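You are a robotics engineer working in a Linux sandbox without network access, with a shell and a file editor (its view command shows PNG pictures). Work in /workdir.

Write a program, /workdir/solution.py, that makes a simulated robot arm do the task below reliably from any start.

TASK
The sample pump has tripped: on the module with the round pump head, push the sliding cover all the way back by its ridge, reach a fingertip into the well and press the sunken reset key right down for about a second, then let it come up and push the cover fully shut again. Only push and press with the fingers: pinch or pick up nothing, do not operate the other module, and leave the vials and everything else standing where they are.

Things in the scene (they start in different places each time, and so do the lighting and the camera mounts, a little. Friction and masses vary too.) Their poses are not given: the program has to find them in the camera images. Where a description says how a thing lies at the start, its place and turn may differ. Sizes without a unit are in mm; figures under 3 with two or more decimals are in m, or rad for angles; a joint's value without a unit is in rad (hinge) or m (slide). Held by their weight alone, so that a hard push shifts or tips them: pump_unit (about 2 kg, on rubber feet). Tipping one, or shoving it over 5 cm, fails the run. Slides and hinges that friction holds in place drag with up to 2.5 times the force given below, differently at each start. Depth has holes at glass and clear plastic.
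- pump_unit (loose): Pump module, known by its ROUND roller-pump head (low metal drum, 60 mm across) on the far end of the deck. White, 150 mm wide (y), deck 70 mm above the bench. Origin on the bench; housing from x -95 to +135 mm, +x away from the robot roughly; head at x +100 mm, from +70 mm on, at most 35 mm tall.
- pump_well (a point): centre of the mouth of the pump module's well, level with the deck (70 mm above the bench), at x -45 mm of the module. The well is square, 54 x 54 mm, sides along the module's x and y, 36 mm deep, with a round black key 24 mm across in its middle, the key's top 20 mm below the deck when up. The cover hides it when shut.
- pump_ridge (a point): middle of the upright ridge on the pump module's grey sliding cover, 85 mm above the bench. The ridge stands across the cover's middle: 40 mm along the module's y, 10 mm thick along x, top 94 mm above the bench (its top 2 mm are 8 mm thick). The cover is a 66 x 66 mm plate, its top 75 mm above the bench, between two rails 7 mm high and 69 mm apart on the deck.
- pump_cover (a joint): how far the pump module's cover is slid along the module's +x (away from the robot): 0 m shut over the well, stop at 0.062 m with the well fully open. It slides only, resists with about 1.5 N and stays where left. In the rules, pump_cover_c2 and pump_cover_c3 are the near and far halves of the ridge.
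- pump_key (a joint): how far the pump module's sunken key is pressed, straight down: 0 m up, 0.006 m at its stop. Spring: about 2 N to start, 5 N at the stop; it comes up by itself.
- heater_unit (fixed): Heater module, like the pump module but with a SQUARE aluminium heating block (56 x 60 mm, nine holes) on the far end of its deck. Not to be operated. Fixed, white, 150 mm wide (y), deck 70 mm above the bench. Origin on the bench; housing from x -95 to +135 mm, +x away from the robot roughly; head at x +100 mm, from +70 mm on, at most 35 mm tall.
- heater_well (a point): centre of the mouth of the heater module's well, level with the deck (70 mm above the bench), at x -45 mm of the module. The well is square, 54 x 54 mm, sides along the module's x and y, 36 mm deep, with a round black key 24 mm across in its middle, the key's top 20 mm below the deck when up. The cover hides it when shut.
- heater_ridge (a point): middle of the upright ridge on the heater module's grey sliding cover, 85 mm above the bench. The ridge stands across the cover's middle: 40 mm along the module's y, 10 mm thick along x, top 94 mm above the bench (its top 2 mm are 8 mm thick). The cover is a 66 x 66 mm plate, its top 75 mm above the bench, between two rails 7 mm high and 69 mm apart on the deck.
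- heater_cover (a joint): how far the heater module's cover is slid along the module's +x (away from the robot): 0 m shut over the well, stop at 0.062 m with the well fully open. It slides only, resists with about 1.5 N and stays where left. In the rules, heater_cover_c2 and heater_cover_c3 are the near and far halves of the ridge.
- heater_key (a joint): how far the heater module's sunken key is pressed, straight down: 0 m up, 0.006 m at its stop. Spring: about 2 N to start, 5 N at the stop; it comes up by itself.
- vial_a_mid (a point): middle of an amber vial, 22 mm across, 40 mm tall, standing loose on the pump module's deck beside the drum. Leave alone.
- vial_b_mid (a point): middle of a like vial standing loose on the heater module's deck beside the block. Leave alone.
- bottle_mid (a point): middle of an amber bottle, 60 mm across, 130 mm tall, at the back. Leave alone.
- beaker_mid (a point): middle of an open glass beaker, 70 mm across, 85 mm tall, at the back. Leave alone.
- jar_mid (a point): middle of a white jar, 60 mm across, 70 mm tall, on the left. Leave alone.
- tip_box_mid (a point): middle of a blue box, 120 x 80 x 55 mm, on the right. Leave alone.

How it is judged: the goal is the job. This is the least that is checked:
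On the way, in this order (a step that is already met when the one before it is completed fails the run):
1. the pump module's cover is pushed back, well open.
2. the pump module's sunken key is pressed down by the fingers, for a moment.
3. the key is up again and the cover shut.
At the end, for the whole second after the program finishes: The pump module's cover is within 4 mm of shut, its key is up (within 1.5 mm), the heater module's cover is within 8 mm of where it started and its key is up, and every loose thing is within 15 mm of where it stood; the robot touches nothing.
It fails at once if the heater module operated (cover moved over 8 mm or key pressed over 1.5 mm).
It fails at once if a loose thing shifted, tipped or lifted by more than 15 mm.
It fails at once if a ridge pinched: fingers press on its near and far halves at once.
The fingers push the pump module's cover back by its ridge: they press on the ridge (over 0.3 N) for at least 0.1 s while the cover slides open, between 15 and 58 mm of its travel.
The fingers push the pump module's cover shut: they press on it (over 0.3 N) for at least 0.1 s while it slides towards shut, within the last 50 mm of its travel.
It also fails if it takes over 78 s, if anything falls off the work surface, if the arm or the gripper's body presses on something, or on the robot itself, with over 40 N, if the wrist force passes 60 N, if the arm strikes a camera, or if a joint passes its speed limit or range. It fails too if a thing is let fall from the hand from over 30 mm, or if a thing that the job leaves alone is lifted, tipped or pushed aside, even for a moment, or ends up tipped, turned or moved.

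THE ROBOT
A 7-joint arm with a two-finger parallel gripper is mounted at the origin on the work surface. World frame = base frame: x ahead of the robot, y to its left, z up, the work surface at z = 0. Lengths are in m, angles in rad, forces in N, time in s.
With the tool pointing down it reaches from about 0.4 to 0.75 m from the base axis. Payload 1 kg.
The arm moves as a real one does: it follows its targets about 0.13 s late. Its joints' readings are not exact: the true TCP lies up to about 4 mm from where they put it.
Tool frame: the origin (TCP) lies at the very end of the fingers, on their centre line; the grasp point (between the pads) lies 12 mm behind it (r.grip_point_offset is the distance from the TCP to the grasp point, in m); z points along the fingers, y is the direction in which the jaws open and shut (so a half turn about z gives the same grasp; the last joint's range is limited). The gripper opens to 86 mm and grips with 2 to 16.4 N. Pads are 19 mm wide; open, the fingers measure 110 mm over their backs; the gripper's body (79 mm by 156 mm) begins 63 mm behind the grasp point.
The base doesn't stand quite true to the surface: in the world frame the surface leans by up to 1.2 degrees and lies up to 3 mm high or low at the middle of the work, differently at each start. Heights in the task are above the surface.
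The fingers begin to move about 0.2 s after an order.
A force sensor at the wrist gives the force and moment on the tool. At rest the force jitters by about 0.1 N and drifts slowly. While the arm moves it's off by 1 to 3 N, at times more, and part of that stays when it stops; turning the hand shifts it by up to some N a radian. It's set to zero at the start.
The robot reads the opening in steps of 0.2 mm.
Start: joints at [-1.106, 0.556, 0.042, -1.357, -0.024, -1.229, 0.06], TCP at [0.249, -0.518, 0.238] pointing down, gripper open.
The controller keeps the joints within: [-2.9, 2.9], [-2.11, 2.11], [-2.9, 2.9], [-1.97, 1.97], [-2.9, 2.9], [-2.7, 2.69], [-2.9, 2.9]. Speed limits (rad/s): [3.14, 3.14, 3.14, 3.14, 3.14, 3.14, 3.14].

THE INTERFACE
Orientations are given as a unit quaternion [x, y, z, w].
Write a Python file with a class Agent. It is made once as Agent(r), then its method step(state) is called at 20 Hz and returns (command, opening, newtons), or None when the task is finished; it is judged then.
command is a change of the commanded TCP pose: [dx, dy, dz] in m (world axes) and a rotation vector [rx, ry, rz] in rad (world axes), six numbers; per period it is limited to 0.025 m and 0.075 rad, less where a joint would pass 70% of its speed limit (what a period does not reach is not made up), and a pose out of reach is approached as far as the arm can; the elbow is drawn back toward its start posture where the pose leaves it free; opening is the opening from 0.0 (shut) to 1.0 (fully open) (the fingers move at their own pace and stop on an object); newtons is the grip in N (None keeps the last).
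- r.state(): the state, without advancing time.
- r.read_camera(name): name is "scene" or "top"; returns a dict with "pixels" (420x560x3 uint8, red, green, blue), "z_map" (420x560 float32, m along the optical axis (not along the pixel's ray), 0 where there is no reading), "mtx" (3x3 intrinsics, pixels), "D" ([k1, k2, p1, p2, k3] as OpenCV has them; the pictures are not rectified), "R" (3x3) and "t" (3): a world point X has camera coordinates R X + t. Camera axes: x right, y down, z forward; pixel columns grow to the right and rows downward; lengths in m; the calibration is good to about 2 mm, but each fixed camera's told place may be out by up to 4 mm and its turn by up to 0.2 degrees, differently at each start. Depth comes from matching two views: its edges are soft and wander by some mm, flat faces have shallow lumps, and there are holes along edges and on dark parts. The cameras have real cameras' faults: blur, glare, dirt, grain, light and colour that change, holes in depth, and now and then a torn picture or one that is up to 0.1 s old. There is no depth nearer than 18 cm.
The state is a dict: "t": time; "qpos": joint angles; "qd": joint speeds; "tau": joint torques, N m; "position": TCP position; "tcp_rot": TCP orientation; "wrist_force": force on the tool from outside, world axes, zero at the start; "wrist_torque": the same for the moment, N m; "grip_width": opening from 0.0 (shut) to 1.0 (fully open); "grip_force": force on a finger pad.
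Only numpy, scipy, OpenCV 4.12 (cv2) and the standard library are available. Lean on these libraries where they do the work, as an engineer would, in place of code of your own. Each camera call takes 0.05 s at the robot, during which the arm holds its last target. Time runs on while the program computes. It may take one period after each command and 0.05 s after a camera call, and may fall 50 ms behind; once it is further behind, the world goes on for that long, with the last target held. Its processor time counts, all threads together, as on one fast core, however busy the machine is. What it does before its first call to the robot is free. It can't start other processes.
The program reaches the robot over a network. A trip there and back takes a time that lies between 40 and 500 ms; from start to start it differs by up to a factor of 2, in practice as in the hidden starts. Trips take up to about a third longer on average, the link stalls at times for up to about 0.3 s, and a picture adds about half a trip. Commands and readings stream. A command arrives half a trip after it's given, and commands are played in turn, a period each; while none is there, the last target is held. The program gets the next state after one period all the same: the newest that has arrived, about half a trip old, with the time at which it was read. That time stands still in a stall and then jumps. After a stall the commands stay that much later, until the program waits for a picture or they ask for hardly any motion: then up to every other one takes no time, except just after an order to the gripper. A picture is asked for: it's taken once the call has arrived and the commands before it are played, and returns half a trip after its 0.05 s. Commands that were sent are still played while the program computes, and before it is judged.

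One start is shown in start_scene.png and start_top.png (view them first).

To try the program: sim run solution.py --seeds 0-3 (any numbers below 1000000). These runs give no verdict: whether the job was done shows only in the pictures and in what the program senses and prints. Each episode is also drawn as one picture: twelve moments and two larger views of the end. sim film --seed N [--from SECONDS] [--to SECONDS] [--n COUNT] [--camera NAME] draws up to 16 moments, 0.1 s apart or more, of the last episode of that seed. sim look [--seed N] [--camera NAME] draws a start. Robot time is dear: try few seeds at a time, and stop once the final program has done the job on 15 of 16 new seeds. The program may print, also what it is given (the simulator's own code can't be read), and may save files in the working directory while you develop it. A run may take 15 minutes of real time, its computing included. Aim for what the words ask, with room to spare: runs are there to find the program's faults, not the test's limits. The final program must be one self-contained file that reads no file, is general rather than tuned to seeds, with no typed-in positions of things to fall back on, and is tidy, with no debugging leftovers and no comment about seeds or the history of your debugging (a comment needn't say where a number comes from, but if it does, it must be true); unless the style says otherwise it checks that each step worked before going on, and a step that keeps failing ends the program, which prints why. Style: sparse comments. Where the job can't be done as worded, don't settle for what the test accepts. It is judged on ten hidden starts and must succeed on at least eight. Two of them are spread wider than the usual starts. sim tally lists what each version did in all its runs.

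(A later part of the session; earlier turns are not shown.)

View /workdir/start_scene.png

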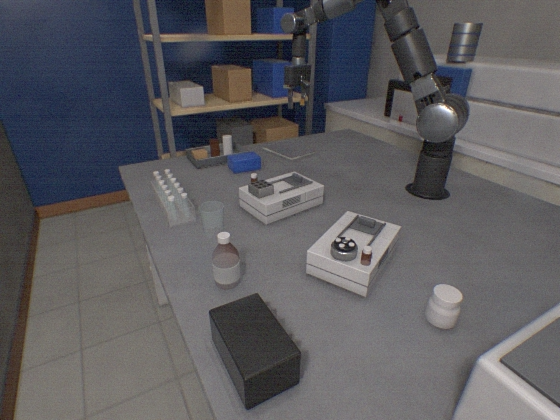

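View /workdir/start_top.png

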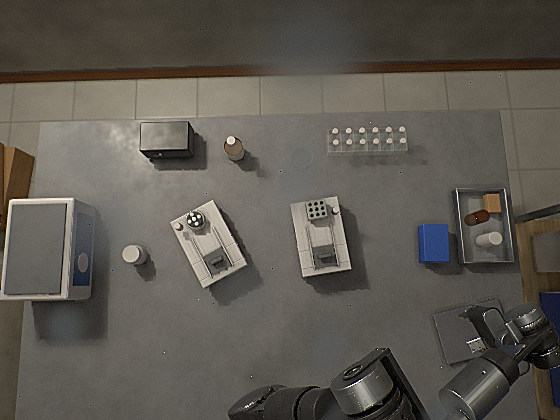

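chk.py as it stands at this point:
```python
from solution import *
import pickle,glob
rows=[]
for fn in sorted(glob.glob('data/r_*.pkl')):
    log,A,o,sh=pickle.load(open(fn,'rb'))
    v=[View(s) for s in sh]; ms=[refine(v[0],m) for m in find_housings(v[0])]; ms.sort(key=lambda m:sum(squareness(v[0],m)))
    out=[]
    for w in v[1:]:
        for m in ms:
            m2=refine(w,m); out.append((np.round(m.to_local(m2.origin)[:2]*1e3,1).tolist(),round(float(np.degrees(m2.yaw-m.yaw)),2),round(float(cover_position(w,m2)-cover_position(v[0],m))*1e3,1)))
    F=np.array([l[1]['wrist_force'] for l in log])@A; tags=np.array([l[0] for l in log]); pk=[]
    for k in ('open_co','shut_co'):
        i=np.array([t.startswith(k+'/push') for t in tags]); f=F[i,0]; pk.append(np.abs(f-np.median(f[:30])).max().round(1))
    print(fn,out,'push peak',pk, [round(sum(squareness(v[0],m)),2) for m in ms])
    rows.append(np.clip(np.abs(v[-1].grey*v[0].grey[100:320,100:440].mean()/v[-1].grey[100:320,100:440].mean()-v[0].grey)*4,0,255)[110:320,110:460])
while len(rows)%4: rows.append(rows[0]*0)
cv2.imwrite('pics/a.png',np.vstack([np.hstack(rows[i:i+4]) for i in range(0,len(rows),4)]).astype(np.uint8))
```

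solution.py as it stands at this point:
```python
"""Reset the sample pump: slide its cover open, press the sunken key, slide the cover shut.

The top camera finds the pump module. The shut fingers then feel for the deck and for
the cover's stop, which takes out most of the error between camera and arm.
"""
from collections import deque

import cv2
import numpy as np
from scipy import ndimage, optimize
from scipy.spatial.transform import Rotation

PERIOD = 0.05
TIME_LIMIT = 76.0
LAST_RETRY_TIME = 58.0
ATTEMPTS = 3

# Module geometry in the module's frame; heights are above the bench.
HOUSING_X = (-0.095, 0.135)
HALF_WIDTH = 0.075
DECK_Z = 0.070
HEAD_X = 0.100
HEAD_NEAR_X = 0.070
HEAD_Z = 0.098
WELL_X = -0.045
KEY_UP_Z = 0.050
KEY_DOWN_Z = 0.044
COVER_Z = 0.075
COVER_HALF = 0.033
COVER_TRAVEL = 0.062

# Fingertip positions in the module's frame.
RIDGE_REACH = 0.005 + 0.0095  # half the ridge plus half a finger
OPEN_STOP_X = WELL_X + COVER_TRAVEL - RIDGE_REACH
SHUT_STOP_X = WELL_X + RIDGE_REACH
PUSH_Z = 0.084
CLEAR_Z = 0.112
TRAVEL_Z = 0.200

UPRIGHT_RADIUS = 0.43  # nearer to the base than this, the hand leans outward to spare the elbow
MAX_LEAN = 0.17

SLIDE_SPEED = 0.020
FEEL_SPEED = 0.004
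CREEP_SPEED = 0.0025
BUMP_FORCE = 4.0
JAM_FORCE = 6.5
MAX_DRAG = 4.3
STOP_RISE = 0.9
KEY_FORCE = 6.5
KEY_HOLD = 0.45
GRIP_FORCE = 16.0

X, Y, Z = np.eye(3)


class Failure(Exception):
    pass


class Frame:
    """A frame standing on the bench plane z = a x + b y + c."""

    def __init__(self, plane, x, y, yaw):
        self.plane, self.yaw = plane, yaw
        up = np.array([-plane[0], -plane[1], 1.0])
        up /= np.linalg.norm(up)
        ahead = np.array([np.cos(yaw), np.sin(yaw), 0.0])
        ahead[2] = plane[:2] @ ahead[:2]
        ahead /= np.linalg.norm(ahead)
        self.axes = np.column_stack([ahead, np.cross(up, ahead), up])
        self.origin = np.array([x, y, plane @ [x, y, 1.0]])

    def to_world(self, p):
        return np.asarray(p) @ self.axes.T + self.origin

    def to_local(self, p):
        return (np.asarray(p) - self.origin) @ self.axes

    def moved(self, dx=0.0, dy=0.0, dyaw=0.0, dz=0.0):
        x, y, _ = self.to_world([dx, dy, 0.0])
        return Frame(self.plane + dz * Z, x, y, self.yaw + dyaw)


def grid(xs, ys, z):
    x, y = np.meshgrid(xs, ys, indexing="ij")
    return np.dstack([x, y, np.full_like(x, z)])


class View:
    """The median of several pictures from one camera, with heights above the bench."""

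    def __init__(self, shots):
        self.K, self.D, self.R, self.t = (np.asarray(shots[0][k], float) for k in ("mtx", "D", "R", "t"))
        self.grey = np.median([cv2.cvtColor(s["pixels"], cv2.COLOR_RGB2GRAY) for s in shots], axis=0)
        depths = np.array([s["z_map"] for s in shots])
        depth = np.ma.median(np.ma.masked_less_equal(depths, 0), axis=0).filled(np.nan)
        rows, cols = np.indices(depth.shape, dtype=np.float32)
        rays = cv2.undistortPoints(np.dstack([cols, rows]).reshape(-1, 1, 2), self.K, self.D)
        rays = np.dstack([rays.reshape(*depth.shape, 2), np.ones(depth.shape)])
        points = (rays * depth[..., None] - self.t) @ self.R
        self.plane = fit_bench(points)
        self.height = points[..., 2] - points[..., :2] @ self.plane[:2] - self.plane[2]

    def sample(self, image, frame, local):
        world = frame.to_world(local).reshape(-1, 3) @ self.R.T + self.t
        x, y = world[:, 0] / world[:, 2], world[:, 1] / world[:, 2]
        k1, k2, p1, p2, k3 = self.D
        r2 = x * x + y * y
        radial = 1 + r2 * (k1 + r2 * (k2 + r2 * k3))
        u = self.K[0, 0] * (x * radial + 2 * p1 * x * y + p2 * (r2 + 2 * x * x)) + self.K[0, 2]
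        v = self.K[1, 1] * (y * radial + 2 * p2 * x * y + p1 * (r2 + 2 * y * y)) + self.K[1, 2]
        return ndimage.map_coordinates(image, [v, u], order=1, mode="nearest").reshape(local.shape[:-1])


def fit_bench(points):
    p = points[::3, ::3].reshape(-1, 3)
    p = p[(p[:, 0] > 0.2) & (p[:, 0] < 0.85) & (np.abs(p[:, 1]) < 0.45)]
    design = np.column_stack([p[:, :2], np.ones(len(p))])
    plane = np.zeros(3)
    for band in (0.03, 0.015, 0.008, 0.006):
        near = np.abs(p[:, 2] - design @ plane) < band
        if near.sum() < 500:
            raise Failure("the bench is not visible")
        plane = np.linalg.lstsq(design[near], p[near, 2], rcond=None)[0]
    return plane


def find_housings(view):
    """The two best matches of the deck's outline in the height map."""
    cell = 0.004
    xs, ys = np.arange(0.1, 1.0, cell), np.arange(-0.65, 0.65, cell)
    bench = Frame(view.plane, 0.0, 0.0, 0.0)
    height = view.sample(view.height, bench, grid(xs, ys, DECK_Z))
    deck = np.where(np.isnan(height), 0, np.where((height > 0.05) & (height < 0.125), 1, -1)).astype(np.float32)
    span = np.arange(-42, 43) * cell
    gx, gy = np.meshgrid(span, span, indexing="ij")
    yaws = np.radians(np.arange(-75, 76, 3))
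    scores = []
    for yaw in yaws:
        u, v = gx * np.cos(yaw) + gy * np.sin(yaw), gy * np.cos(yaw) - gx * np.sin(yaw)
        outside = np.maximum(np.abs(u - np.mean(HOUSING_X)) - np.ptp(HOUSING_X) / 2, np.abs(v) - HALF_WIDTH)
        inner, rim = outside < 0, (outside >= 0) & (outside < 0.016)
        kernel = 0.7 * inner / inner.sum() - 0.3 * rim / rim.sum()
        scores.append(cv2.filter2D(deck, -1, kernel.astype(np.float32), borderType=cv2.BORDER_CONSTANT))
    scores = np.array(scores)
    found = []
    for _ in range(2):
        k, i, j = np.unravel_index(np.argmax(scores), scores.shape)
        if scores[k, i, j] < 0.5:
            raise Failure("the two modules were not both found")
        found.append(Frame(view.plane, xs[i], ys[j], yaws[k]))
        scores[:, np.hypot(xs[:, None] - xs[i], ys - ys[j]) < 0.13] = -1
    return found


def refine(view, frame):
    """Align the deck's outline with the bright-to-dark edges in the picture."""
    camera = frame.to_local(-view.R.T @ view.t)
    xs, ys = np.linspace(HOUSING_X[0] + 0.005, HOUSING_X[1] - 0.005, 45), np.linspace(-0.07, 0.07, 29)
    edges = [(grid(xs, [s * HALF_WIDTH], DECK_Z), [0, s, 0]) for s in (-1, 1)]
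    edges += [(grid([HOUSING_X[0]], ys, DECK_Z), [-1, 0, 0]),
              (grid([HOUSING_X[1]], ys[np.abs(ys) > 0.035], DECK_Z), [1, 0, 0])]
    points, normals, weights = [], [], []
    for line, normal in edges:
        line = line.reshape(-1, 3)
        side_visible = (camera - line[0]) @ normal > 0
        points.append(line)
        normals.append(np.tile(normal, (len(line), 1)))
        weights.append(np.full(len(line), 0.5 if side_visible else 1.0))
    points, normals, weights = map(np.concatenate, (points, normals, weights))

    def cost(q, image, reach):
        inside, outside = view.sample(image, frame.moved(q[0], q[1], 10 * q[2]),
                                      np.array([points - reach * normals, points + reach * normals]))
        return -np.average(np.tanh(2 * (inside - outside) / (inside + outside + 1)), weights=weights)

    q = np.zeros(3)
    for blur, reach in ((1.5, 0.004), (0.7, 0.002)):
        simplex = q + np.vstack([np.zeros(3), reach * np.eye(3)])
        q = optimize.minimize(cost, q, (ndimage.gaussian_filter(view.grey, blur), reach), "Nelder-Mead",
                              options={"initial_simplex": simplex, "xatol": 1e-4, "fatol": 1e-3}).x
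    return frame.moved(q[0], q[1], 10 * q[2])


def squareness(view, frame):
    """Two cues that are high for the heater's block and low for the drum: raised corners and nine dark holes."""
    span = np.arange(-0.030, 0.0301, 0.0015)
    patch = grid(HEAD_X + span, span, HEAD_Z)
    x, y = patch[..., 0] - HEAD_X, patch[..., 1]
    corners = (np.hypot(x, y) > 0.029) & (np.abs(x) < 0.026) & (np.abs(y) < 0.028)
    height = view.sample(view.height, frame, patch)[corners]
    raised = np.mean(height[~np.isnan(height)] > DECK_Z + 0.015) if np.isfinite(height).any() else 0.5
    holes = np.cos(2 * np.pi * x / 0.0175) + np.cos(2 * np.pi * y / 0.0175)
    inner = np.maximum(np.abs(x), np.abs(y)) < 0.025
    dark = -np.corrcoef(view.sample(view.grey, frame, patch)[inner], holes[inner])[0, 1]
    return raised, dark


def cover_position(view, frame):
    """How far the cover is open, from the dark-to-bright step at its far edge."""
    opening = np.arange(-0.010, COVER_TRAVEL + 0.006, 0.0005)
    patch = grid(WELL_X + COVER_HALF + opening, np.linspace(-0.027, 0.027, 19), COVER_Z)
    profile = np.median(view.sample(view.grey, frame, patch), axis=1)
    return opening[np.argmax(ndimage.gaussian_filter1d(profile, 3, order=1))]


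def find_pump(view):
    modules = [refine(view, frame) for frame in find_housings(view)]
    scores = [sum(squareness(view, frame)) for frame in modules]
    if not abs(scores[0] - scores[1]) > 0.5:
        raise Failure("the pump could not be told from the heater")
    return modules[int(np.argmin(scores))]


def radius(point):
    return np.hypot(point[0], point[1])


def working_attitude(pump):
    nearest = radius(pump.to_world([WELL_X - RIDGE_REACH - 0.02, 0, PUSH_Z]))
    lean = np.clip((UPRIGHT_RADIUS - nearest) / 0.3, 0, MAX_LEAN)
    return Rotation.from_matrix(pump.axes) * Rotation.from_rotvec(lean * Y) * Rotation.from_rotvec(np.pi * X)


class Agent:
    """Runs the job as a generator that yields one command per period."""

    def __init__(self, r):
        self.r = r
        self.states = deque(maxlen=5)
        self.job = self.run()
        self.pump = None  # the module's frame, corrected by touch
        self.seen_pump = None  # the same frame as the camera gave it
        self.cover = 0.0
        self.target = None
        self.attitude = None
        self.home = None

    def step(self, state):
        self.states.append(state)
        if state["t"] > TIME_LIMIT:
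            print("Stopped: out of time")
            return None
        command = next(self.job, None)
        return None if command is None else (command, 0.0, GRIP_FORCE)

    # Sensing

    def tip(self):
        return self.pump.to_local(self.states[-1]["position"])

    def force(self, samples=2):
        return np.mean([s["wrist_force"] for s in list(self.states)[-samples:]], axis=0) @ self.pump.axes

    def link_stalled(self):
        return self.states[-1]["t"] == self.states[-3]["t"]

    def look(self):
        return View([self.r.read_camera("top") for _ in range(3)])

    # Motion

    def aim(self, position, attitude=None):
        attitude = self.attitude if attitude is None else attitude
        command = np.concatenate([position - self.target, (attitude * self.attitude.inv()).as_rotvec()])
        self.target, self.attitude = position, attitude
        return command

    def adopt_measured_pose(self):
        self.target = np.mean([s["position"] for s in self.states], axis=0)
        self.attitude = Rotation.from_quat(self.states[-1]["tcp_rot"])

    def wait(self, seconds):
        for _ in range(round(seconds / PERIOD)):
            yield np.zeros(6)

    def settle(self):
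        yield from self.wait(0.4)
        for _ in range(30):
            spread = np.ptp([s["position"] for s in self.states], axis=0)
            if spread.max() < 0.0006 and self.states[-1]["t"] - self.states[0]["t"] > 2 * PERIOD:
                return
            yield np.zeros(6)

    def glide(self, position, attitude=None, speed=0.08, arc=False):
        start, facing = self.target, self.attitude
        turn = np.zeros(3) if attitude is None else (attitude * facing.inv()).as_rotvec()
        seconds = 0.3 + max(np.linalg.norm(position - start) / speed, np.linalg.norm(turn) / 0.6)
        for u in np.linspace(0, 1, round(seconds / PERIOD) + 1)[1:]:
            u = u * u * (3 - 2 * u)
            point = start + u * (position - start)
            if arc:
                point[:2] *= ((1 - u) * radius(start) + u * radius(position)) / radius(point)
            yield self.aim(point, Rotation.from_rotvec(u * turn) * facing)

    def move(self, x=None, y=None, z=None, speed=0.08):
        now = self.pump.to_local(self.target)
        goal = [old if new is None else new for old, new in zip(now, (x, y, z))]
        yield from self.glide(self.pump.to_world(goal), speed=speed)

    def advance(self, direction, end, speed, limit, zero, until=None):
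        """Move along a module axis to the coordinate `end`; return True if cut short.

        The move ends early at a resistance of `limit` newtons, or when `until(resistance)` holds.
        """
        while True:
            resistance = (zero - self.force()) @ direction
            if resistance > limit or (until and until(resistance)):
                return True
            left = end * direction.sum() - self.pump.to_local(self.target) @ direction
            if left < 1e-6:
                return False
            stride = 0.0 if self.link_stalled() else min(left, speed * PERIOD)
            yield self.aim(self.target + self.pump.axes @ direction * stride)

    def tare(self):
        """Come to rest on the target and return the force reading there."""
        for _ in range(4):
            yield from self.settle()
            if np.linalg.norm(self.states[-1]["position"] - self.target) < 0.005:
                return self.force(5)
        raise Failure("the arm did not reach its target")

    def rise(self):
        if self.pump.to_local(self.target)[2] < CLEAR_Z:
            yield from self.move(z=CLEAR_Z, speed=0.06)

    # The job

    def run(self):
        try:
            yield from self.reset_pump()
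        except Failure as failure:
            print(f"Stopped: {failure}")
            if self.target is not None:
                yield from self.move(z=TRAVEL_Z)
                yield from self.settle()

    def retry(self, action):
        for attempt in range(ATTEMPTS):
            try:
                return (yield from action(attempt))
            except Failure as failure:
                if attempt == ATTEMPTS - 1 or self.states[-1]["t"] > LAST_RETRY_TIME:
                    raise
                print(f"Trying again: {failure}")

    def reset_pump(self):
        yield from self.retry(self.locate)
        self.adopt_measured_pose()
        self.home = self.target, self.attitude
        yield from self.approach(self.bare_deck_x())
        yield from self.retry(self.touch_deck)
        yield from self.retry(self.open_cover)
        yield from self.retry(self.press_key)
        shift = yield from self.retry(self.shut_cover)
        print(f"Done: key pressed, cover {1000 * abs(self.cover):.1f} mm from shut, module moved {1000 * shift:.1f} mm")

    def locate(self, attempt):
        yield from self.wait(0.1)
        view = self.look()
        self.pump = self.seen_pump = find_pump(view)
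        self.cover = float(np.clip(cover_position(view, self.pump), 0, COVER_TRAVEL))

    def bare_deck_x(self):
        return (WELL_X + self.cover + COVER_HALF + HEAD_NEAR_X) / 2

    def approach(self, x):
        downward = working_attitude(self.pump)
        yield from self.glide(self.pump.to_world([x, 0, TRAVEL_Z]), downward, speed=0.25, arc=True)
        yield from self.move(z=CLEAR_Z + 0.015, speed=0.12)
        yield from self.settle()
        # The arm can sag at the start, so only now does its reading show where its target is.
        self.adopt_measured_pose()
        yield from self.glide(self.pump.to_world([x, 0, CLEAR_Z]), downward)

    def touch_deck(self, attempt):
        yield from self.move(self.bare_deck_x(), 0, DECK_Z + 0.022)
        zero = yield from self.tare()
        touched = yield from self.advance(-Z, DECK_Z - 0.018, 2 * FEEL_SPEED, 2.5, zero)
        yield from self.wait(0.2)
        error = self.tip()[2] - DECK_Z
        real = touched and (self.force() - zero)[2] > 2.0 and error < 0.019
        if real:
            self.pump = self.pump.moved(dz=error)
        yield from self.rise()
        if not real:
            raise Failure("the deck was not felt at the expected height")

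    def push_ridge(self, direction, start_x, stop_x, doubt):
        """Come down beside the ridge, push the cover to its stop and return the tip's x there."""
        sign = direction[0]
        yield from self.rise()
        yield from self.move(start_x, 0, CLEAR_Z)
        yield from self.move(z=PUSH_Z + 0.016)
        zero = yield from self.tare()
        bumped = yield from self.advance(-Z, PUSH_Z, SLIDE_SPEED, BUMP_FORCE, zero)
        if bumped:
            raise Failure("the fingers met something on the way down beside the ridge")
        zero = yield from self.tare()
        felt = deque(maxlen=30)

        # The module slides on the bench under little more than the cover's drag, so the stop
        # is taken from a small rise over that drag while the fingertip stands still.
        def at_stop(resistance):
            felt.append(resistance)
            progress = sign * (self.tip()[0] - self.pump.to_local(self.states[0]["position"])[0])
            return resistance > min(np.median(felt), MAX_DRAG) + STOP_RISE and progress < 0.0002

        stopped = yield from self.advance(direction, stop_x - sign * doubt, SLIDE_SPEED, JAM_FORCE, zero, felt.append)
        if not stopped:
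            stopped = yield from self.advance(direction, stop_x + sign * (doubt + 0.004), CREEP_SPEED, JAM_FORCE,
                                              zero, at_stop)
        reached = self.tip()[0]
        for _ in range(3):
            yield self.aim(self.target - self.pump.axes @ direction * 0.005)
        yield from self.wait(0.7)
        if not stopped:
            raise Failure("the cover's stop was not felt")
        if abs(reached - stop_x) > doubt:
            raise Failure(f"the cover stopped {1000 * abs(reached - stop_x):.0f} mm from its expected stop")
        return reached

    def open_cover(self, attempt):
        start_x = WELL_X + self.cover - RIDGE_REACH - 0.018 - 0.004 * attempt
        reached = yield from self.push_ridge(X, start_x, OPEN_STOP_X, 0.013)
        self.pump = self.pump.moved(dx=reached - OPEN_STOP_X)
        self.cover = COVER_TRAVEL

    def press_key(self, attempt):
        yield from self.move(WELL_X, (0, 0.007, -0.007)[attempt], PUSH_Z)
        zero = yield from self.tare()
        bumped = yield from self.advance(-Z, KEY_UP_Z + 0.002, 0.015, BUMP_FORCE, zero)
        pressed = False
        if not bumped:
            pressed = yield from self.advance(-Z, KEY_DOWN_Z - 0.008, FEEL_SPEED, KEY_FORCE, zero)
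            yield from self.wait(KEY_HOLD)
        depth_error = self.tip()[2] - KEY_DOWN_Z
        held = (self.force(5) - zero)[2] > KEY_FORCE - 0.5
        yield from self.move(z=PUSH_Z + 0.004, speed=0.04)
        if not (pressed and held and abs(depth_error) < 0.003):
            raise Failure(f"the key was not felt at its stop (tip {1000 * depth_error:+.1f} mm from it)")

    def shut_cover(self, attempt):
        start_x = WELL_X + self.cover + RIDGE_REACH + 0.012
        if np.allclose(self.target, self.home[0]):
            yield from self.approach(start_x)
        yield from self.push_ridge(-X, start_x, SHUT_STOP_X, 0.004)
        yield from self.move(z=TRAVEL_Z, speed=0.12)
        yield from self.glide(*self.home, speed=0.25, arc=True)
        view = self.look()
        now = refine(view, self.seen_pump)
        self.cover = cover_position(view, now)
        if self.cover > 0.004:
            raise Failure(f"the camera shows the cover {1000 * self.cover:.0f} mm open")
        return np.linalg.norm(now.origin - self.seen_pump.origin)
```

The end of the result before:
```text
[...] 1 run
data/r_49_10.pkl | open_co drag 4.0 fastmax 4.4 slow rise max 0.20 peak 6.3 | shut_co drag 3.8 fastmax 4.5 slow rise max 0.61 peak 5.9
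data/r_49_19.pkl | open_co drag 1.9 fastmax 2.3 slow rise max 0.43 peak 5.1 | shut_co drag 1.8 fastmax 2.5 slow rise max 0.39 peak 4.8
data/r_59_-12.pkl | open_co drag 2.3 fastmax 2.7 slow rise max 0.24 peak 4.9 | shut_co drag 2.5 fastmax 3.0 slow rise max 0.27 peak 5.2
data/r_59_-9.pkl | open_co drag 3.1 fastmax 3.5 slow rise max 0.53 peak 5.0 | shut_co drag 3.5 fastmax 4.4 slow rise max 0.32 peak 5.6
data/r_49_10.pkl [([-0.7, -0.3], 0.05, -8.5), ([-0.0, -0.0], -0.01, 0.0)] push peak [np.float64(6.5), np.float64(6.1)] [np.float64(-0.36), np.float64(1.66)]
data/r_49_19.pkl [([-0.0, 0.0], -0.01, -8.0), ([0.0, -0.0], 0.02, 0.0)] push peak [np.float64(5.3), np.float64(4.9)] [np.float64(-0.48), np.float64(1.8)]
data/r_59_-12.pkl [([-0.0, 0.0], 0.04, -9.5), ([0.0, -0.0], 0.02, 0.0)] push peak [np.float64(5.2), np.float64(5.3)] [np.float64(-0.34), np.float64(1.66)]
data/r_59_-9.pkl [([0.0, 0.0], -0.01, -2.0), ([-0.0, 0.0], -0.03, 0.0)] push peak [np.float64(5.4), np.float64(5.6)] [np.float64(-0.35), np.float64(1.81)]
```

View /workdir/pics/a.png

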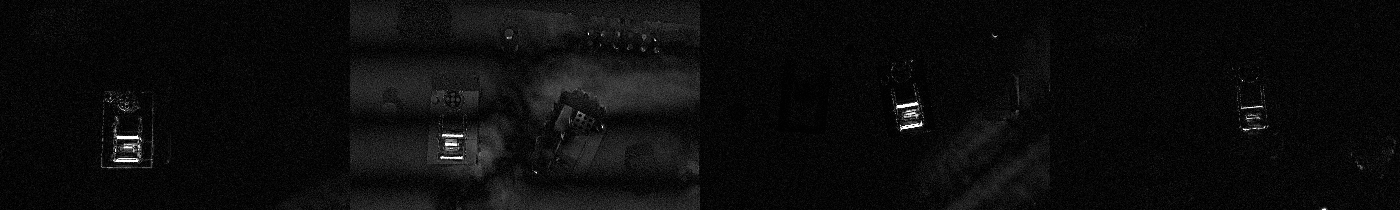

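```bash
cd /workdir; python3 - <<'E'
s=open('solution.py').read()
def rep(a,b):
    global s
    assert s.count(a)==1,a
    s=s.replace(a,b)
rep("""            return resistance > min(np.median(felt), MAX_DRAG) + STOP_RISE and progress < 0.0002
""","""            return resistance > drag() + STOP_RISE and progress < 0.0002
""")
rep("""        felt = deque(maxlen=30)

""","""        felt = deque(maxlen=30)

        def drag():
            return np.clip(np.median(felt), self.drag, MAX_DRAG) if felt else self.drag

""")
rep("""        reached = self.tip()[0]
""","""        reached, self.drag = self.tip()[0], drag()
""")
rep("        self.cover = 0.0\n","        self.cover = 0.0\n        self.drag = 0.0\n")
rep("2 * FEEL_SPEED, 2.5","1.5 * FEEL_SPEED, 2.5")
open('solution.py','w').write(s)
E
cat solution.py; sim run solution.py --seeds 100-103
```

```text
"""Reset the sample pump: slide its cover open, press the sunken key, slide the cover shut.

The top camera finds the pump module. The shut fingers then feel for the deck and for
the cover's stop, which takes out most of the error between camera and arm.
"""
from collections import deque

import cv2
import numpy as np
from scipy import ndimage, optimize
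from scipy.spatial.transform import Rotation

PERIOD = 0.05
TIME_LIMIT = 76.0
LAST_RETRY_TIME = 58.0
ATTEMPTS = 3

# Module geometry in the module's frame; heights are above the bench.
HOUSING_X = (-0.095, 0.135)
HALF_WIDTH = 0.075
DECK_Z = 0.070
HEAD_X = 0.100
HEAD_NEAR_X = 0.070
HEAD_Z = 0.098
WELL_X = -0.045
KEY_UP_Z = 0.050
KEY_DOWN_Z = 0.044
COVER_Z = 0.075
COVER_HALF = 0.033
COVER_TRAVEL = 0.062

# Fingertip positions in the module's frame.
RIDGE_REACH = 0.005 + 0.0095  # half the ridge plus half a finger
OPEN_STOP_X = WELL_X + COVER_TRAVEL - RIDGE_REACH
SHUT_STOP_X = WELL_X + RIDGE_REACH
PUSH_Z = 0.084
CLEAR_Z = 0.112
TRAVEL_Z = 0.200

UPRIGHT_RADIUS = 0.43  # nearer to the base than this, the hand leans outward to spare the elbow
MAX_LEAN = 0.17

SLIDE_SPEED = 0.020
FEEL_SPEED = 0.004
CREEP_SPEED = 0.0025
BUMP_FORCE = 4.0
JAM_FORCE = 6.5
MAX_DRAG = 4.3
STOP_RISE = 0.9
KEY_FORCE = 6.5
KEY_HOLD = 0.45
GRIP_FORCE = 16.0

X, Y, Z = np.eye(3)


class Failure(Exception):
    pass


class Frame:
    """A frame standing on the bench plane z = a x + b y + c."""

    def __init__(self, plane, x, y, yaw):
        self.plane, self.yaw = plane, yaw
        up = np.array([-plane[0], -plane[1], 1.0])
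        up /= np.linalg.norm(up)
        ahead = np.array([np.cos(yaw), np.sin(yaw), 0.0])
        ahead[2] = plane[:2] @ ahead[:2]
        ahead /= np.linalg.norm(ahead)
        self.axes = np.column_stack([ahead, np.cross(up, ahead), up])
        self.origin = np.array([x, y, plane @ [x, y, 1.0]])

    def to_world(self, p):
        return np.asarray(p) @ self.axes.T + self.origin

    def to_local(self, p):
        return (np.asarray(p) - self.origin) @ self.axes

    def moved(self, dx=0.0, dy=0.0, dyaw=0.0, dz=0.0):
        x, y, _ = self.to_world([dx, dy, 0.0])
        return Frame(self.plane + dz * Z, x, y, self.yaw + dyaw)


def grid(xs, ys, z):
    x, y = np.meshgrid(xs, ys, indexing="ij")
    return np.dstack([x, y, np.full_like(x, z)])


class View:
    """The median of several pictures from one camera, with heights above the bench."""

    def __init__(self, shots):
        self.K, self.D, self.R, self.t = (np.asarray(shots[0][k], float) for k in ("mtx", "D", "R", "t"))
        self.grey = np.median([cv2.cvtColor(s["pixels"], cv2.COLOR_RGB2GRAY) for s in shots], axis=0)
        depths = np.array([s["z_map"] for s in shots])
        depth = np.ma.median(np.ma.masked_less_equal(depths, 0), axis=0).filled(np.nan)
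        rows, cols = np.indices(depth.shape, dtype=np.float32)
        rays = cv2.undistortPoints(np.dstack([cols, rows]).reshape(-1, 1, 2), self.K, self.D)
        rays = np.dstack([rays.reshape(*depth.shape, 2), np.ones(depth.shape)])
        points = (rays * depth[..., None] - self.t) @ self.R
        self.plane = fit_bench(points)
        self.height = points[..., 2] - points[..., :2] @ self.plane[:2] - self.plane[2]

    def sample(self, image, frame, local):
        world = frame.to_world(local).reshape(-1, 3) @ self.R.T + self.t
        x, y = world[:, 0] / world[:, 2], world[:, 1] / world[:, 2]
        k1, k2, p1, p2, k3 = self.D
        r2 = x * x + y * y
        radial = 1 + r2 * (k1 + r2 * (k2 + r2 * k3))
        u = self.K[0, 0] * (x * radial + 2 * p1 * x * y + p2 * (r2 + 2 * x * x)) + self.K[0, 2]
        v = self.K[1, 1] * (y * radial + 2 * p2 * x * y + p1 * (r2 + 2 * y * y)) + self.K[1, 2]
        return ndimage.map_coordinates(image, [v, u], order=1, mode="nearest").reshape(local.shape[:-1])


def fit_bench(points):
    p = points[::3, ::3].reshape(-1, 3)
    p = p[(p[:, 0] > 0.2) & (p[:, 0] < 0.85) & (np.abs(p[:, 1]) < 0.45)]
    design = np.column_stack([p[:, :2], np.ones(len(p))])
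    plane = np.zeros(3)
    for band in (0.03, 0.015, 0.008, 0.006):
        near = np.abs(p[:, 2] - design @ plane) < band
        if near.sum() < 500:
            raise Failure("the bench is not visible")
        plane = np.linalg.lstsq(design[near], p[near, 2], rcond=None)[0]
    return plane


def find_housings(view):
    """The two best matches of the deck's outline in the height map."""
    cell = 0.004
    xs, ys = np.arange(0.1, 1.0, cell), np.arange(-0.65, 0.65, cell)
    bench = Frame(view.plane, 0.0, 0.0, 0.0)
    height = view.sample(view.height, bench, grid(xs, ys, DECK_Z))
    deck = np.where(np.isnan(height), 0, np.where((height > 0.05) & (height < 0.125), 1, -1)).astype(np.float32)
    span = np.arange(-42, 43) * cell
    gx, gy = np.meshgrid(span, span, indexing="ij")
    yaws = np.radians(np.arange(-75, 76, 3))
    scores = []
    for yaw in yaws:
        u, v = gx * np.cos(yaw) + gy * np.sin(yaw), gy * np.cos(yaw) - gx * np.sin(yaw)
        outside = np.maximum(np.abs(u - np.mean(HOUSING_X)) - np.ptp(HOUSING_X) / 2, np.abs(v) - HALF_WIDTH)
        inner, rim = outside < 0, (outside >= 0) & (outside < 0.016)
        kernel = 0.7 * inner / inner.sum() - 0.3 * rim / rim.sum()
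        scores.append(cv2.filter2D(deck, -1, kernel.astype(np.float32), borderType=cv2.BORDER_CONSTANT))
    scores = np.array(scores)
    found = []
    for _ in range(2):
        k, i, j = np.unravel_index(np.argmax(scores), scores.shape)
        if scores[k, i, j] < 0.5:
            raise Failure("the two modules were not both found")
        found.append(Frame(view.plane, xs[i], ys[j], yaws[k]))
        scores[:, np.hypot(xs[:, None] - xs[i], ys - ys[j]) < 0.13] = -1
    return found


def refine(view, frame):
    """Align the deck's outline with the bright-to-dark edges in the picture."""
    camera = frame.to_local(-view.R.T @ view.t)
    xs, ys = np.linspace(HOUSING_X[0] + 0.005, HOUSING_X[1] - 0.005, 45), np.linspace(-0.07, 0.07, 29)
    edges = [(grid(xs, [s * HALF_WIDTH], DECK_Z), [0, s, 0]) for s in (-1, 1)]
    edges += [(grid([HOUSING_X[0]], ys, DECK_Z), [-1, 0, 0]),
              (grid([HOUSING_X[1]], ys[np.abs(ys) > 0.035], DECK_Z), [1, 0, 0])]
    points, normals, weights = [], [], []
    for line, normal in edges:
        line = line.reshape(-1, 3)
        side_visible = (camera - line[0]) @ normal > 0
        points.append(line)
        normals.append(np.tile(normal, (len(line), 1)))
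        weights.append(np.full(len(line), 0.5 if side_visible else 1.0))
    points, normals, weights = map(np.concatenate, (points, normals, weights))

    def cost(q, image, reach):
        inside, outside = view.sample(image, frame.moved(q[0], q[1], 10 * q[2]),
                                      np.array([points - reach * normals, points + reach * normals]))
        return -np.average(np.tanh(2 * (inside - outside) / (inside + outside + 1)), weights=weights)

    q = np.zeros(3)
    for blur, reach in ((1.5, 0.004), (0.7, 0.002)):
        simplex = q + np.vstack([np.zeros(3), reach * np.eye(3)])
        q = optimize.minimize(cost, q, (ndimage.gaussian_filter(view.grey, blur), reach), "Nelder-Mead",
                              options={"initial_simplex": simplex, "xatol": 1e-4, "fatol": 1e-3}).x
    return frame.moved(q[0], q[1], 10 * q[2])


def squareness(view, frame):
    """Two cues that are high for the heater's block and low for the drum: raised corners and nine dark holes."""
    span = np.arange(-0.030, 0.0301, 0.0015)
    patch = grid(HEAD_X + span, span, HEAD_Z)
    x, y = patch[..., 0] - HEAD_X, patch[..., 1]
    corners = (np.hypot(x, y) > 0.029) & (np.abs(x) < 0.026) & (np.abs(y) < 0.028)
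    height = view.sample(view.height, frame, patch)[corners]
    raised = np.mean(height[~np.isnan(height)] > DECK_Z + 0.015) if np.isfinite(height).any() else 0.5
    holes = np.cos(2 * np.pi * x / 0.0175) + np.cos(2 * np.pi * y / 0.0175)
    inner = np.maximum(np.abs(x), np.abs(y)) < 0.025
    dark = -np.corrcoef(view.sample(view.grey, frame, patch)[inner], holes[inner])[0, 1]
    return raised, dark


def cover_position(view, frame):
    """How far the cover is open, from the dark-to-bright step at its far edge."""
    opening = np.arange(-0.010, COVER_TRAVEL + 0.006, 0.0005)
    patch = grid(WELL_X + COVER_HALF + opening, np.linspace(-0.027, 0.027, 19), COVER_Z)
    profile = np.median(view.sample(view.grey, frame, patch), axis=1)
    return opening[np.argmax(ndimage.gaussian_filter1d(profile, 3, order=1))]


def find_pump(view):
    modules = [refine(view, frame) for frame in find_housings(view)]
    scores = [sum(squareness(view, frame)) for frame in modules]
    if not abs(scores[0] - scores[1]) > 0.5:
        raise Failure("the pump could not be told from the heater")
    return modules[int(np.argmin(scores))]


def radius(point):
    return np.hypot(point[0], point[1])


def working_attitude(pump):
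    nearest = radius(pump.to_world([WELL_X - RIDGE_REACH - 0.02, 0, PUSH_Z]))
    lean = np.clip((UPRIGHT_RADIUS - nearest) / 0.3, 0, MAX_LEAN)
    return Rotation.from_matrix(pump.axes) * Rotation.from_rotvec(lean * Y) * Rotation.from_rotvec(np.pi * X)


class Agent:
    """Runs the job as a generator that yields one command per period."""

    def __init__(self, r):
        self.r = r
        self.states = deque(maxlen=5)
        self.job = self.run()
        self.pump = None  # the module's frame, corrected by touch
        self.seen_pump = None  # the same frame as the camera gave it
        self.cover = 0.0
        self.drag = 0.0
        self.target = None
        self.attitude = None
        self.home = None

    def step(self, state):
        self.states.append(state)
        if state["t"] > TIME_LIMIT:
            print("Stopped: out of time")
            return None
        command = next(self.job, None)
        return None if command is None else (command, 0.0, GRIP_FORCE)

    # Sensing

    def tip(self):
        return self.pump.to_local(self.states[-1]["position"])

    def force(self, samples=2):
        return np.mean([s["wrist_force"] for s in list(self.states)[-samples:]], axis=0) @ self.pump.axes

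    def link_stalled(self):
        return self.states[-1]["t"] == self.states[-3]["t"]

    def look(self):
        return View([self.r.read_camera("top") for _ in range(3)])

    # Motion

    def aim(self, position, attitude=None):
        attitude = self.attitude if attitude is None else attitude
        command = np.concatenate([position - self.target, (attitude * self.attitude.inv()).as_rotvec()])
        self.target, self.attitude = position, attitude
        return command

    def adopt_measured_pose(self):
        self.target = np.mean([s["position"] for s in self.states], axis=0)
        self.attitude = Rotation.from_quat(self.states[-1]["tcp_rot"])

    def wait(self, seconds):
        for _ in range(round(seconds / PERIOD)):
            yield np.zeros(6)

    def settle(self):
        yield from self.wait(0.4)
        for _ in range(30):
            spread = np.ptp([s["position"] for s in self.states], axis=0)
            if spread.max() < 0.0006 and self.states[-1]["t"] - self.states[0]["t"] > 2 * PERIOD:
                return
            yield np.zeros(6)

    def glide(self, position, attitude=None, speed=0.08, arc=False):
        start, facing = self.target, self.attitude
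        turn = np.zeros(3) if attitude is None else (attitude * facing.inv()).as_rotvec()
        seconds = 0.3 + max(np.linalg.norm(position - start) / speed, np.linalg.norm(turn) / 0.6)
        for u in np.linspace(0, 1, round(seconds / PERIOD) + 1)[1:]:
            u = u * u * (3 - 2 * u)
            point = start + u * (position - start)
            if arc:
                point[:2] *= ((1 - u) * radius(start) + u * radius(position)) / radius(point)
            yield self.aim(point, Rotation.from_rotvec(u * turn) * facing)

    def move(self, x=None, y=None, z=None, speed=0.08):
        now = self.pump.to_local(self.target)
        goal = [old if new is None else new for old, new in zip(now, (x, y, z))]
        yield from self.glide(self.pump.to_world(goal), speed=speed)

    def advance(self, direction, end, speed, limit, zero, until=None):
        """Move along a module axis to the coordinate `end`; return True if cut short.

        The move ends early at a resistance of `limit` newtons, or when `until(resistance)` holds.
        """
        while True:
            resistance = (zero - self.force()) @ direction
            if resistance > limit or (until and until(resistance)):
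                return True
            left = end * direction.sum() - self.pump.to_local(self.target) @ direction
            if left < 1e-6:
                return False
            stride = 0.0 if self.link_stalled() else min(left, speed * PERIOD)
            yield self.aim(self.target + self.pump.axes @ direction * stride)

    def tare(self):
        """Come to rest on the target and return the force reading there."""
        for _ in range(4):
            yield from self.settle()
            if np.linalg.norm(self.states[-1]["position"] - self.target) < 0.005:
                return self.force(5)
        raise Failure("the arm did not reach its target")

    def rise(self):
        if self.pump.to_local(self.target)[2] < CLEAR_Z:
            yield from self.move(z=CLEAR_Z, speed=0.06)

    # The job

    def run(self):
        try:
            yield from self.reset_pump()
        except Failure as failure:
            print(f"Stopped: {failure}")
            if self.target is not None:
                yield from self.move(z=TRAVEL_Z)
                yield from self.settle()

    def retry(self, action):
        for attempt in range(ATTEMPTS):
            try:
                return (yield from action(attempt))
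            except Failure as failure:
                if attempt == ATTEMPTS - 1 or self.states[-1]["t"] > LAST_RETRY_TIME:
                    raise
                print(f"Trying again: {failure}")

    def reset_pump(self):
        yield from self.retry(self.locate)
        self.adopt_measured_pose()
        self.home = self.target, self.attitude
        yield from self.approach(self.bare_deck_x())
        yield from self.retry(self.touch_deck)
        yield from self.retry(self.open_cover)
        yield from self.retry(self.press_key)
        shift = yield from self.retry(self.shut_cover)
        print(f"Done: key pressed, cover {1000 * abs(self.cover):.1f} mm from shut, module moved {1000 * shift:.1f} mm")

    def locate(self, attempt):
        yield from self.wait(0.1)
        view = self.look()
        self.pump = self.seen_pump = find_pump(view)
        self.cover = float(np.clip(cover_position(view, self.pump), 0, COVER_TRAVEL))

    def bare_deck_x(self):
        return (WELL_X + self.cover + COVER_HALF + HEAD_NEAR_X) / 2

    def approach(self, x):
        downward = working_attitude(self.pump)
        yield from self.glide(self.pump.to_world([x, 0, TRAVEL_Z]), downward, speed=0.25, arc=True)
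        yield from self.move(z=CLEAR_Z + 0.015, speed=0.12)
        yield from self.settle()
        # The arm can sag at the start, so only now does its reading show where its target is.
        self.adopt_measured_pose()
        yield from self.glide(self.pump.to_world([x, 0, CLEAR_Z]), downward)

    def touch_deck(self, attempt):
        yield from self.move(self.bare_deck_x(), 0, DECK_Z + 0.022)
        zero = yield from self.tare()
        touched = yield from self.advance(-Z, DECK_Z - 0.018, 1.5 * FEEL_SPEED, 2.5, zero)
        yield from self.wait(0.2)
        error = self.tip()[2] - DECK_Z
        real = touched and (self.force() - zero)[2] > 2.0 and error < 0.019
        if real:
            self.pump = self.pump.moved(dz=error)
        yield from self.rise()
        if not real:
            raise Failure("the deck was not felt at the expected height")

    def push_ridge(self, direction, start_x, stop_x, doubt):
        """Come down beside the ridge, push the cover to its stop and return the tip's x there."""
        sign = direction[0]
        yield from self.rise()
        yield from self.move(start_x, 0, CLEAR_Z)
        yield from self.move(z=PUSH_Z + 0.016)
        zero = yield from self.tare()
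        bumped = yield from self.advance(-Z, PUSH_Z, SLIDE_SPEED, BUMP_FORCE, zero)
        if bumped:
            raise Failure("the fingers met something on the way down beside the ridge")
        zero = yield from self.tare()
        felt = deque(maxlen=30)

        def drag():
            return np.clip(np.median(felt), self.drag, MAX_DRAG) if felt else self.drag

        # The module slides on the bench under little more than the cover's drag, so the stop
        # is taken from a small rise over that drag while the fingertip stands still.
        def at_stop(resistance):
            felt.append(resistance)
            progress = sign * (self.tip()[0] - self.pump.to_local(self.states[0]["position"])[0])
            return resistance > drag() + STOP_RISE and progress < 0.0002

        stopped = yield from self.advance(direction, stop_x - sign * doubt, SLIDE_SPEED, JAM_FORCE, zero, felt.append)
        if not stopped:
            stopped = yield from self.advance(direction, stop_x + sign * (doubt + 0.004), CREEP_SPEED, JAM_FORCE,
                                              zero, at_stop)
        reached, self.drag = self.tip()[0], drag()
        for _ in range(3):
            yield self.aim(self.target - self.pump.axes @ direction * 0.005)
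        yield from self.wait(0.7)
        if not stopped:
            raise Failure("the cover's stop was not felt")
        if abs(reached - stop_x) > doubt:
            raise Failure(f"the cover stopped {1000 * abs(reached - stop_x):.0f} mm from its expected stop")
        return reached

    def open_cover(self, attempt):
        start_x = WELL_X + self.cover - RIDGE_REACH - 0.018 - 0.004 * attempt
        reached = yield from self.push_ridge(X, start_x, OPEN_STOP_X, 0.013)
        self.pump = self.pump.moved(dx=reached - OPEN_STOP_X)
        self.cover = COVER_TRAVEL

    def press_key(self, attempt):
        yield from self.move(WELL_X, (0, 0.007, -0.007)[attempt], PUSH_Z)
        zero = yield from self.tare()
        bumped = yield from self.advance(-Z, KEY_UP_Z + 0.002, 0.015, BUMP_FORCE, zero)
        pressed = False
        if not bumped:
            pressed = yield from self.advance(-Z, KEY_DOWN_Z - 0.008, FEEL_SPEED, KEY_FORCE, zero)
            yield from self.wait(KEY_HOLD)
        depth_error = self.tip()[2] - KEY_DOWN_Z
        held = (self.force(5) - zero)[2] > KEY_FORCE - 0.5
        yield from self.move(z=PUSH_Z + 0.004, speed=0.04)
        if not (pressed and held and abs(depth_error) < 0.003):
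            raise Failure(f"the key was not felt at its stop (tip {1000 * depth_error:+.1f} mm from it)")

    def shut_cover(self, attempt):
        start_x = WELL_X + self.cover + RIDGE_REACH + 0.012
        if np.allclose(self.target, self.home[0]):
            yield from self.approach(start_x)
        yield from self.push_ridge(-X, start_x, SHUT_STOP_X, 0.004)
        yield from self.move(z=TRAVEL_Z, speed=0.12)
        yield from self.glide(*self.home, speed=0.25, arc=True)
        view = self.look()
        now = refine(view, self.seen_pump)
        self.cover = cover_position(view, now)
        if self.cover > 0.004:
            raise Failure(f"the camera shows the cover {1000 * self.cover:.0f} mm open")
        return np.linalg.norm(now.origin - self.seen_pump.origin)
seed 100: ran (50.68 s, 0.11 s of it while the program computed)
  peaks (forces smoothed over 0.04 s; joint_speed as a share of its limit): {'wrist_N': 11.32, 'joint_speed': 0.2}
  printed:
    Done: key pressed, cover 0.5 mm from shut, module moved 0.1 mm
seed 101: ran (49.24 s, 0.14 s of it while the program computed)
  peaks (forces smoothed over 0.04 s; joint_speed as a share of its limit): {'wrist_N': 15.99, 'joint_speed': 0.18}
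  printed:
    Done: key pressed, cover 0.5 mm from shut, module moved 0.0 mm
seed 102: ran (53.72 s, 0.12 s of it while the program computed)
  peaks (forces smoothed over 0.04 s; joint_speed as a share of its limit): {'wrist_N': 13.23, 'joint_speed': 0.25}
  printed:
    Done: key pressed, cover 1.0 mm from shut, module moved 0.0 mm
seed 103: ran (49.28 s, 0.17 s of it while the program computed)
  peaks (forces smoothed over 0.04 s; joint_speed as a share of its limit): {'wrist_N': 14.68, 'joint_speed': 0.19}
  printed:
    Done: key pressed, cover 0.5 mm from shut, module moved 0.2 mm
seed 100 drawn, picture: /workdir/pics/film_23_100.png
seed 101 drawn, picture: /workdir/pics/film_23_101.png
seed 102 drawn, picture: /workdir/pics/film_23_102.png
seed 103 drawn, picture: /workdir/pics/film_23_103.png
4 run
```

```bash
cd /workdir; sim run solution.py --seeds 104-109 | grep -v drawn; sim run solution.py --seeds 110-115 | grep -v drawn; ls pics | grep _1[01]
```

```text
seed 104: ran (54.32 s, 0.21 s of it while the program computed)
  peaks (forces smoothed over 0.04 s; joint_speed as a share of its limit): {'wrist_N': 16.14, 'joint_speed': 0.25}
  printed:
    Done: key pressed, cover 1.0 mm from shut, module moved 0.1 mm
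seed 105: ran (51.73 s, 0.13 s of it while the program computed)
  peaks (forces smoothed over 0.04 s; joint_speed as a share of its limit): {'wrist_N': 10.74, 'joint_speed': 0.23}
  printed:
    Done: key pressed, cover 0.5 mm from shut, module moved 0.2 mm
seed 106: ran (51.54 s, 0.18 s of it while the program computed)
  peaks (forces smoothed over 0.04 s; joint_speed as a share of its limit): {'wrist_N': 13.91, 'joint_speed': 0.17}
  printed:
    Done: key pressed, cover 1.5 mm from shut, module moved 0.1 mm
seed 107: ran (52.77 s, 0.23 s of it while the program computed)
  peaks (forces smoothed over 0.04 s; joint_speed as a share of its limit): {'wrist_N': 13.21, 'joint_speed': 0.22}
  printed:
    Done: key pressed, cover 1.0 mm from shut, module moved 0.1 mm
seed 108: ran (53.07 s, 0.15 s of it while the program computed)
  peaks (forces smoothed over 0.04 s; joint_speed as a share of its limit): {'wrist_N': 14.98, 'joint_speed': 0.24}
  printed:
    Done: key pressed, cover 0.0 mm from shut, module moved 0.0 mm
seed 109: ran (50.36 s, 0.17 s of it while the program computed)
  peaks (forces smoothed over 0.04 s; joint_speed as a share of its limit): {'wrist_N': 11.27, 'joint_speed': 0.16}
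  printed:
    Done: key pressed, cover 1.0 mm from shut, module moved 0.1 mm
6 run
seed 110: ran (53.7 s, 0.12 s of it while the program computed)
  peaks (forces smoothed over 0.04 s; joint_speed as a share of its limit): {'wrist_N': 13.74, 'joint_speed': 0.16}
  printed:
    Done: key pressed, cover 0.5 mm from shut, module moved 0.1 mm
seed 111: ran (53.0 s, 0.07 s of it while the program computed)
  peaks (forces smoothed over 0.04 s; joint_speed as a share of its limit): {'wrist_N': 13.38, 'joint_speed': 0.21}
  printed:
    Done: key pressed, cover 0.5 mm from shut, module moved 0.1 mm
seed 112: ran (53.03 s, 0.13 s of it while the program computed)
  peaks (forces smoothed over 0.04 s; joint_speed as a share of its limit): {'wrist_N': 13.21, 'joint_speed': 0.22}
  printed:
    Done: key pressed, cover 0.5 mm from shut, module moved 0.1 mm
seed 113: ran (51.77 s, 0.13 s of it while the program computed)
  peaks (forces smoothed over 0.04 s; joint_speed as a share of its limit): {'wrist_N': 15.55, 'joint_speed': 0.27}
  printed:
    Done: key pressed, cover 0.5 mm from shut, module moved 0.1 mm
seed 114: ran (52.28 s, 0.23 s of it while the program computed)
  peaks (forces smoothed over 0.04 s; joint_speed as a share of its limit): {'wrist_N': 17.58, 'joint_speed': 0.18}
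  printed:
    Done: key pressed, cover 1.0 mm from shut, module moved 0.1 mm
seed 115: ran (51.82 s, 0.17 s of it while the program computed)
  peaks (forces smoothed over 0.04 s; joint_speed as a share of its limit): {'wrist_N': 17.55, 'joint_speed': 0.12}
  printed:
    Done: key pressed, cover 1.0 mm from shut, module moved 0.1 mm
6 run
film_23_100.png
film_23_101.png
film_23_102.png
film_23_103.png
film_29_104.png
film_29_105.png
film_29_106.png
film_29_107.png
film_29_108.png
film_29_109.png
film_35_110.png
film_35_111.png
film_35_112.png
film_35_113.png
film_35_114.png
film_35_115.png
```

```bash
cd /workdir; python3 - <<'E'
import cv2,glob,numpy as np
fs=sorted(glob.glob('pics/film_*_1[01][0-9].png'),key=lambda f:f[-7:])
T=[]
for f in fs:
    im=cv2.imread(f)
    mid=cv2.resize(im[225+60:225+175,900+100:900+230],(260,230),interpolation=cv2.INTER_CUBIC)
    top=cv2.resize(im[675+140:675+330,150:440],(351,230),interpolation=cv2.INTER_CUBIC)
    t=np.hstack([mid,top]); cv2.putText(t,f[-7:-4],(4,18),0,.6,(0,255,255),2); T.append(t)
T+= [T[0]*0]*2
cv2.imwrite('pics/a.png',np.vstack([np.hstack(T[i:i+3]) for i in range(0,18,3)]))
E
sim film --seed 114 --from 16 --to 46 --n 12 --camera scene; sim tally
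```

View /workdir/pics/a.png

```text
picture: /workdir/pics/part_0_114.png
version 1, grab.py: 6 runs, on seeds 0-5; peak wrist force 2 N, highest fall 0 mm, largest shift of a thing to be left alone 0 mm
version 2, exp.py: 1 runs, on seeds 1; peak wrist force 21 N, highest fall 0 mm, largest shift of a thing to be left alone 0 mm
version 3, dev.py: 1 runs, on seeds 1; peak wrist force 15 N, highest fall 0 mm, largest shift of a thing to be left alone 1 mm
version 4, dev.py: 4 runs, on seeds 2-5; peak wrist force 19 N, highest fall 0 mm, largest shift of a thing to be left alone 1 mm
version 5, stress1.py: 1 runs, on seeds 0; peak wrist force 15 N, highest fall 0 mm, largest shift of a thing to be left alone 4 mm
version 6, stress2.py: 2 runs, on seeds 6-7; peak wrist force 15 N, highest fall 0 mm, largest shift of a thing to be left alone 1 mm
version 7, dev.py: 4 runs, on seeds 0-1,4,7; peak wrist force 19 N, highest fall 0 mm, largest shift of a thing to be left alone 1 mm
version 8, solution.py as it stands: 16 runs, on seeds 100-115; peak wrist force 18 N, highest fall 0 mm, largest shift of a thing to be left alone 0 mm
```

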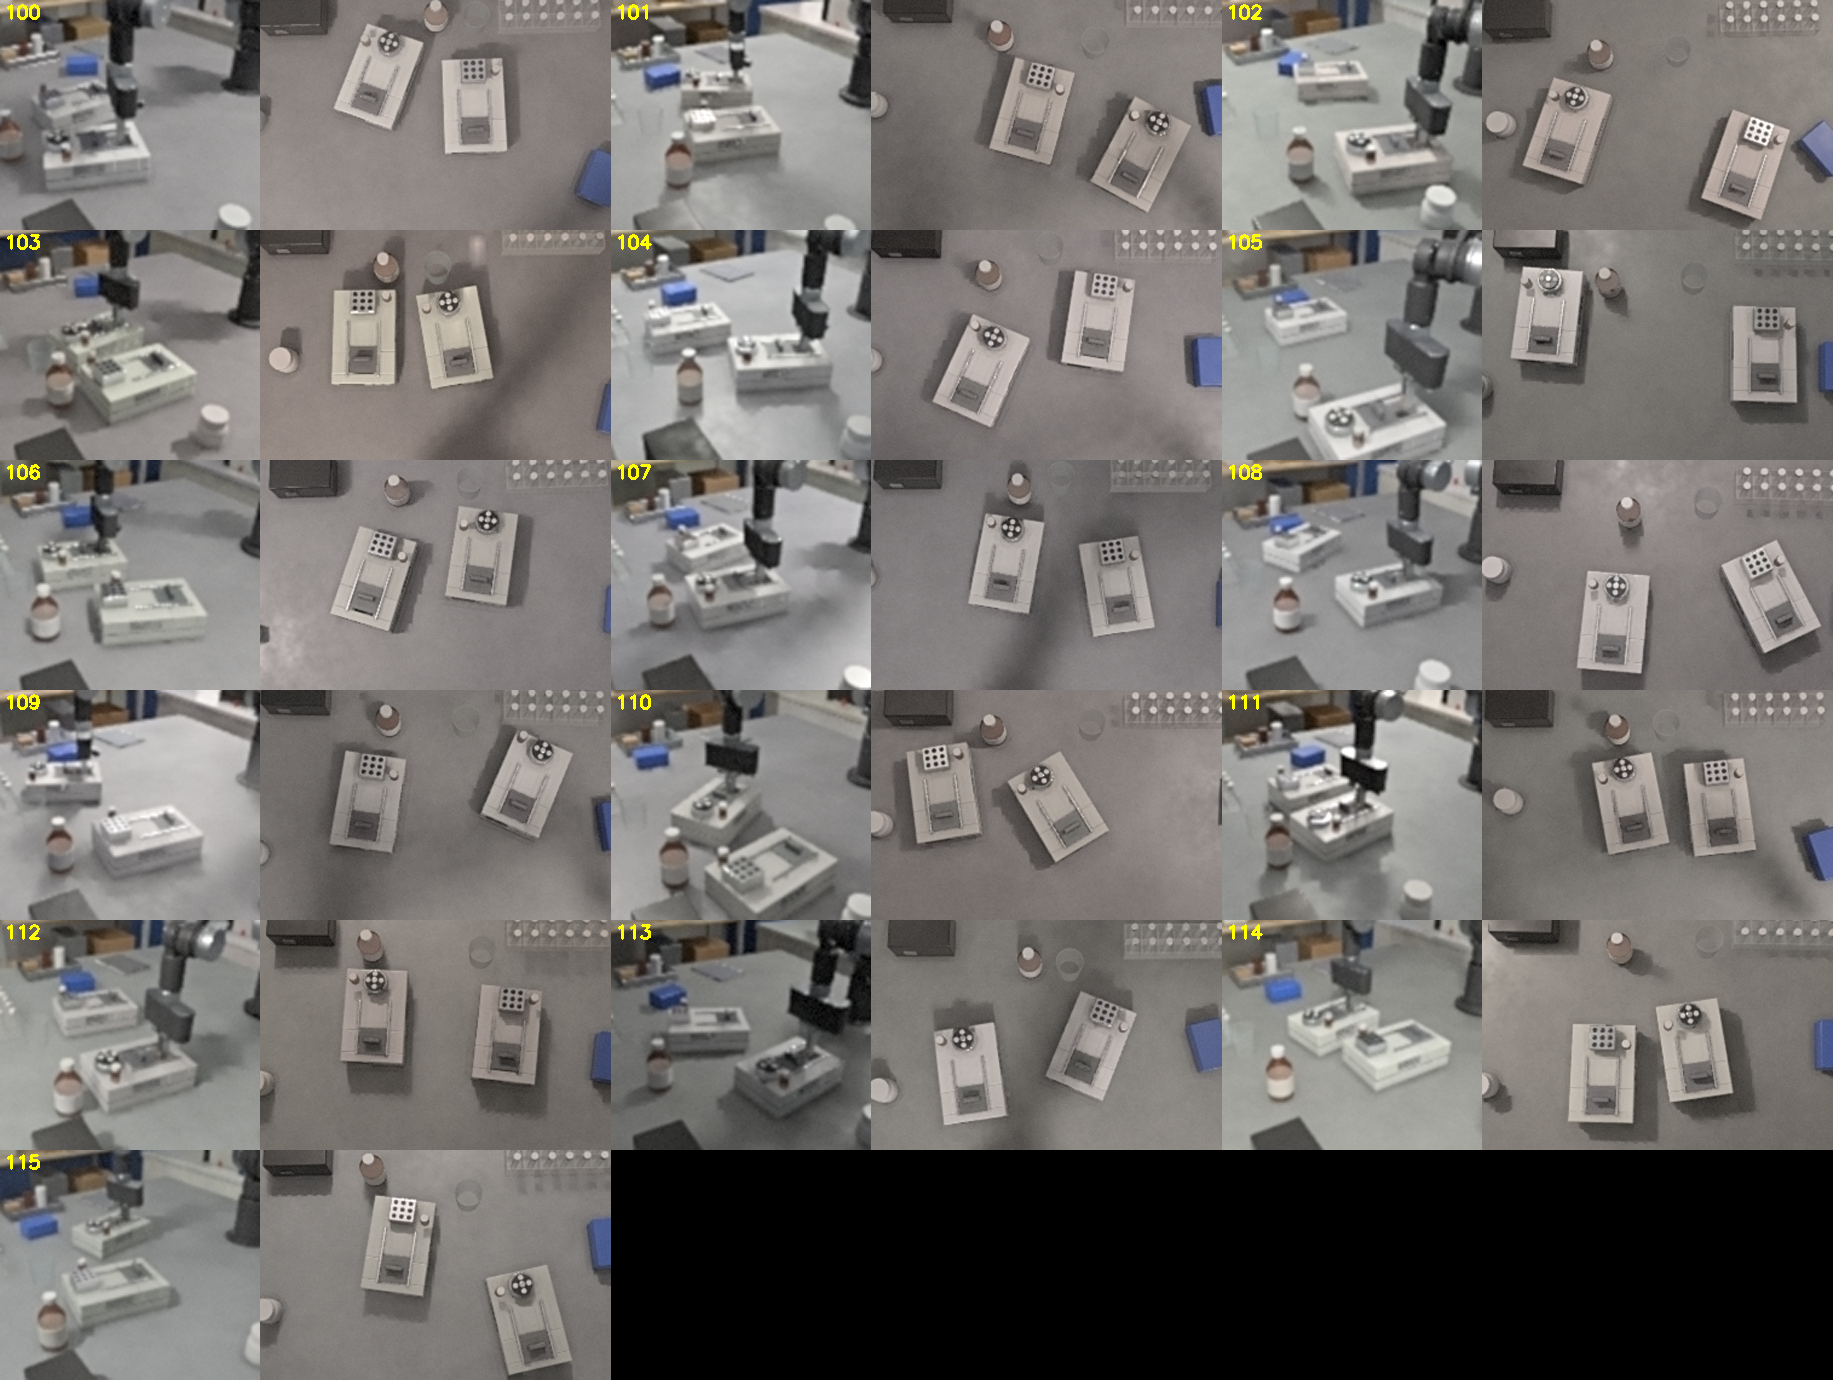

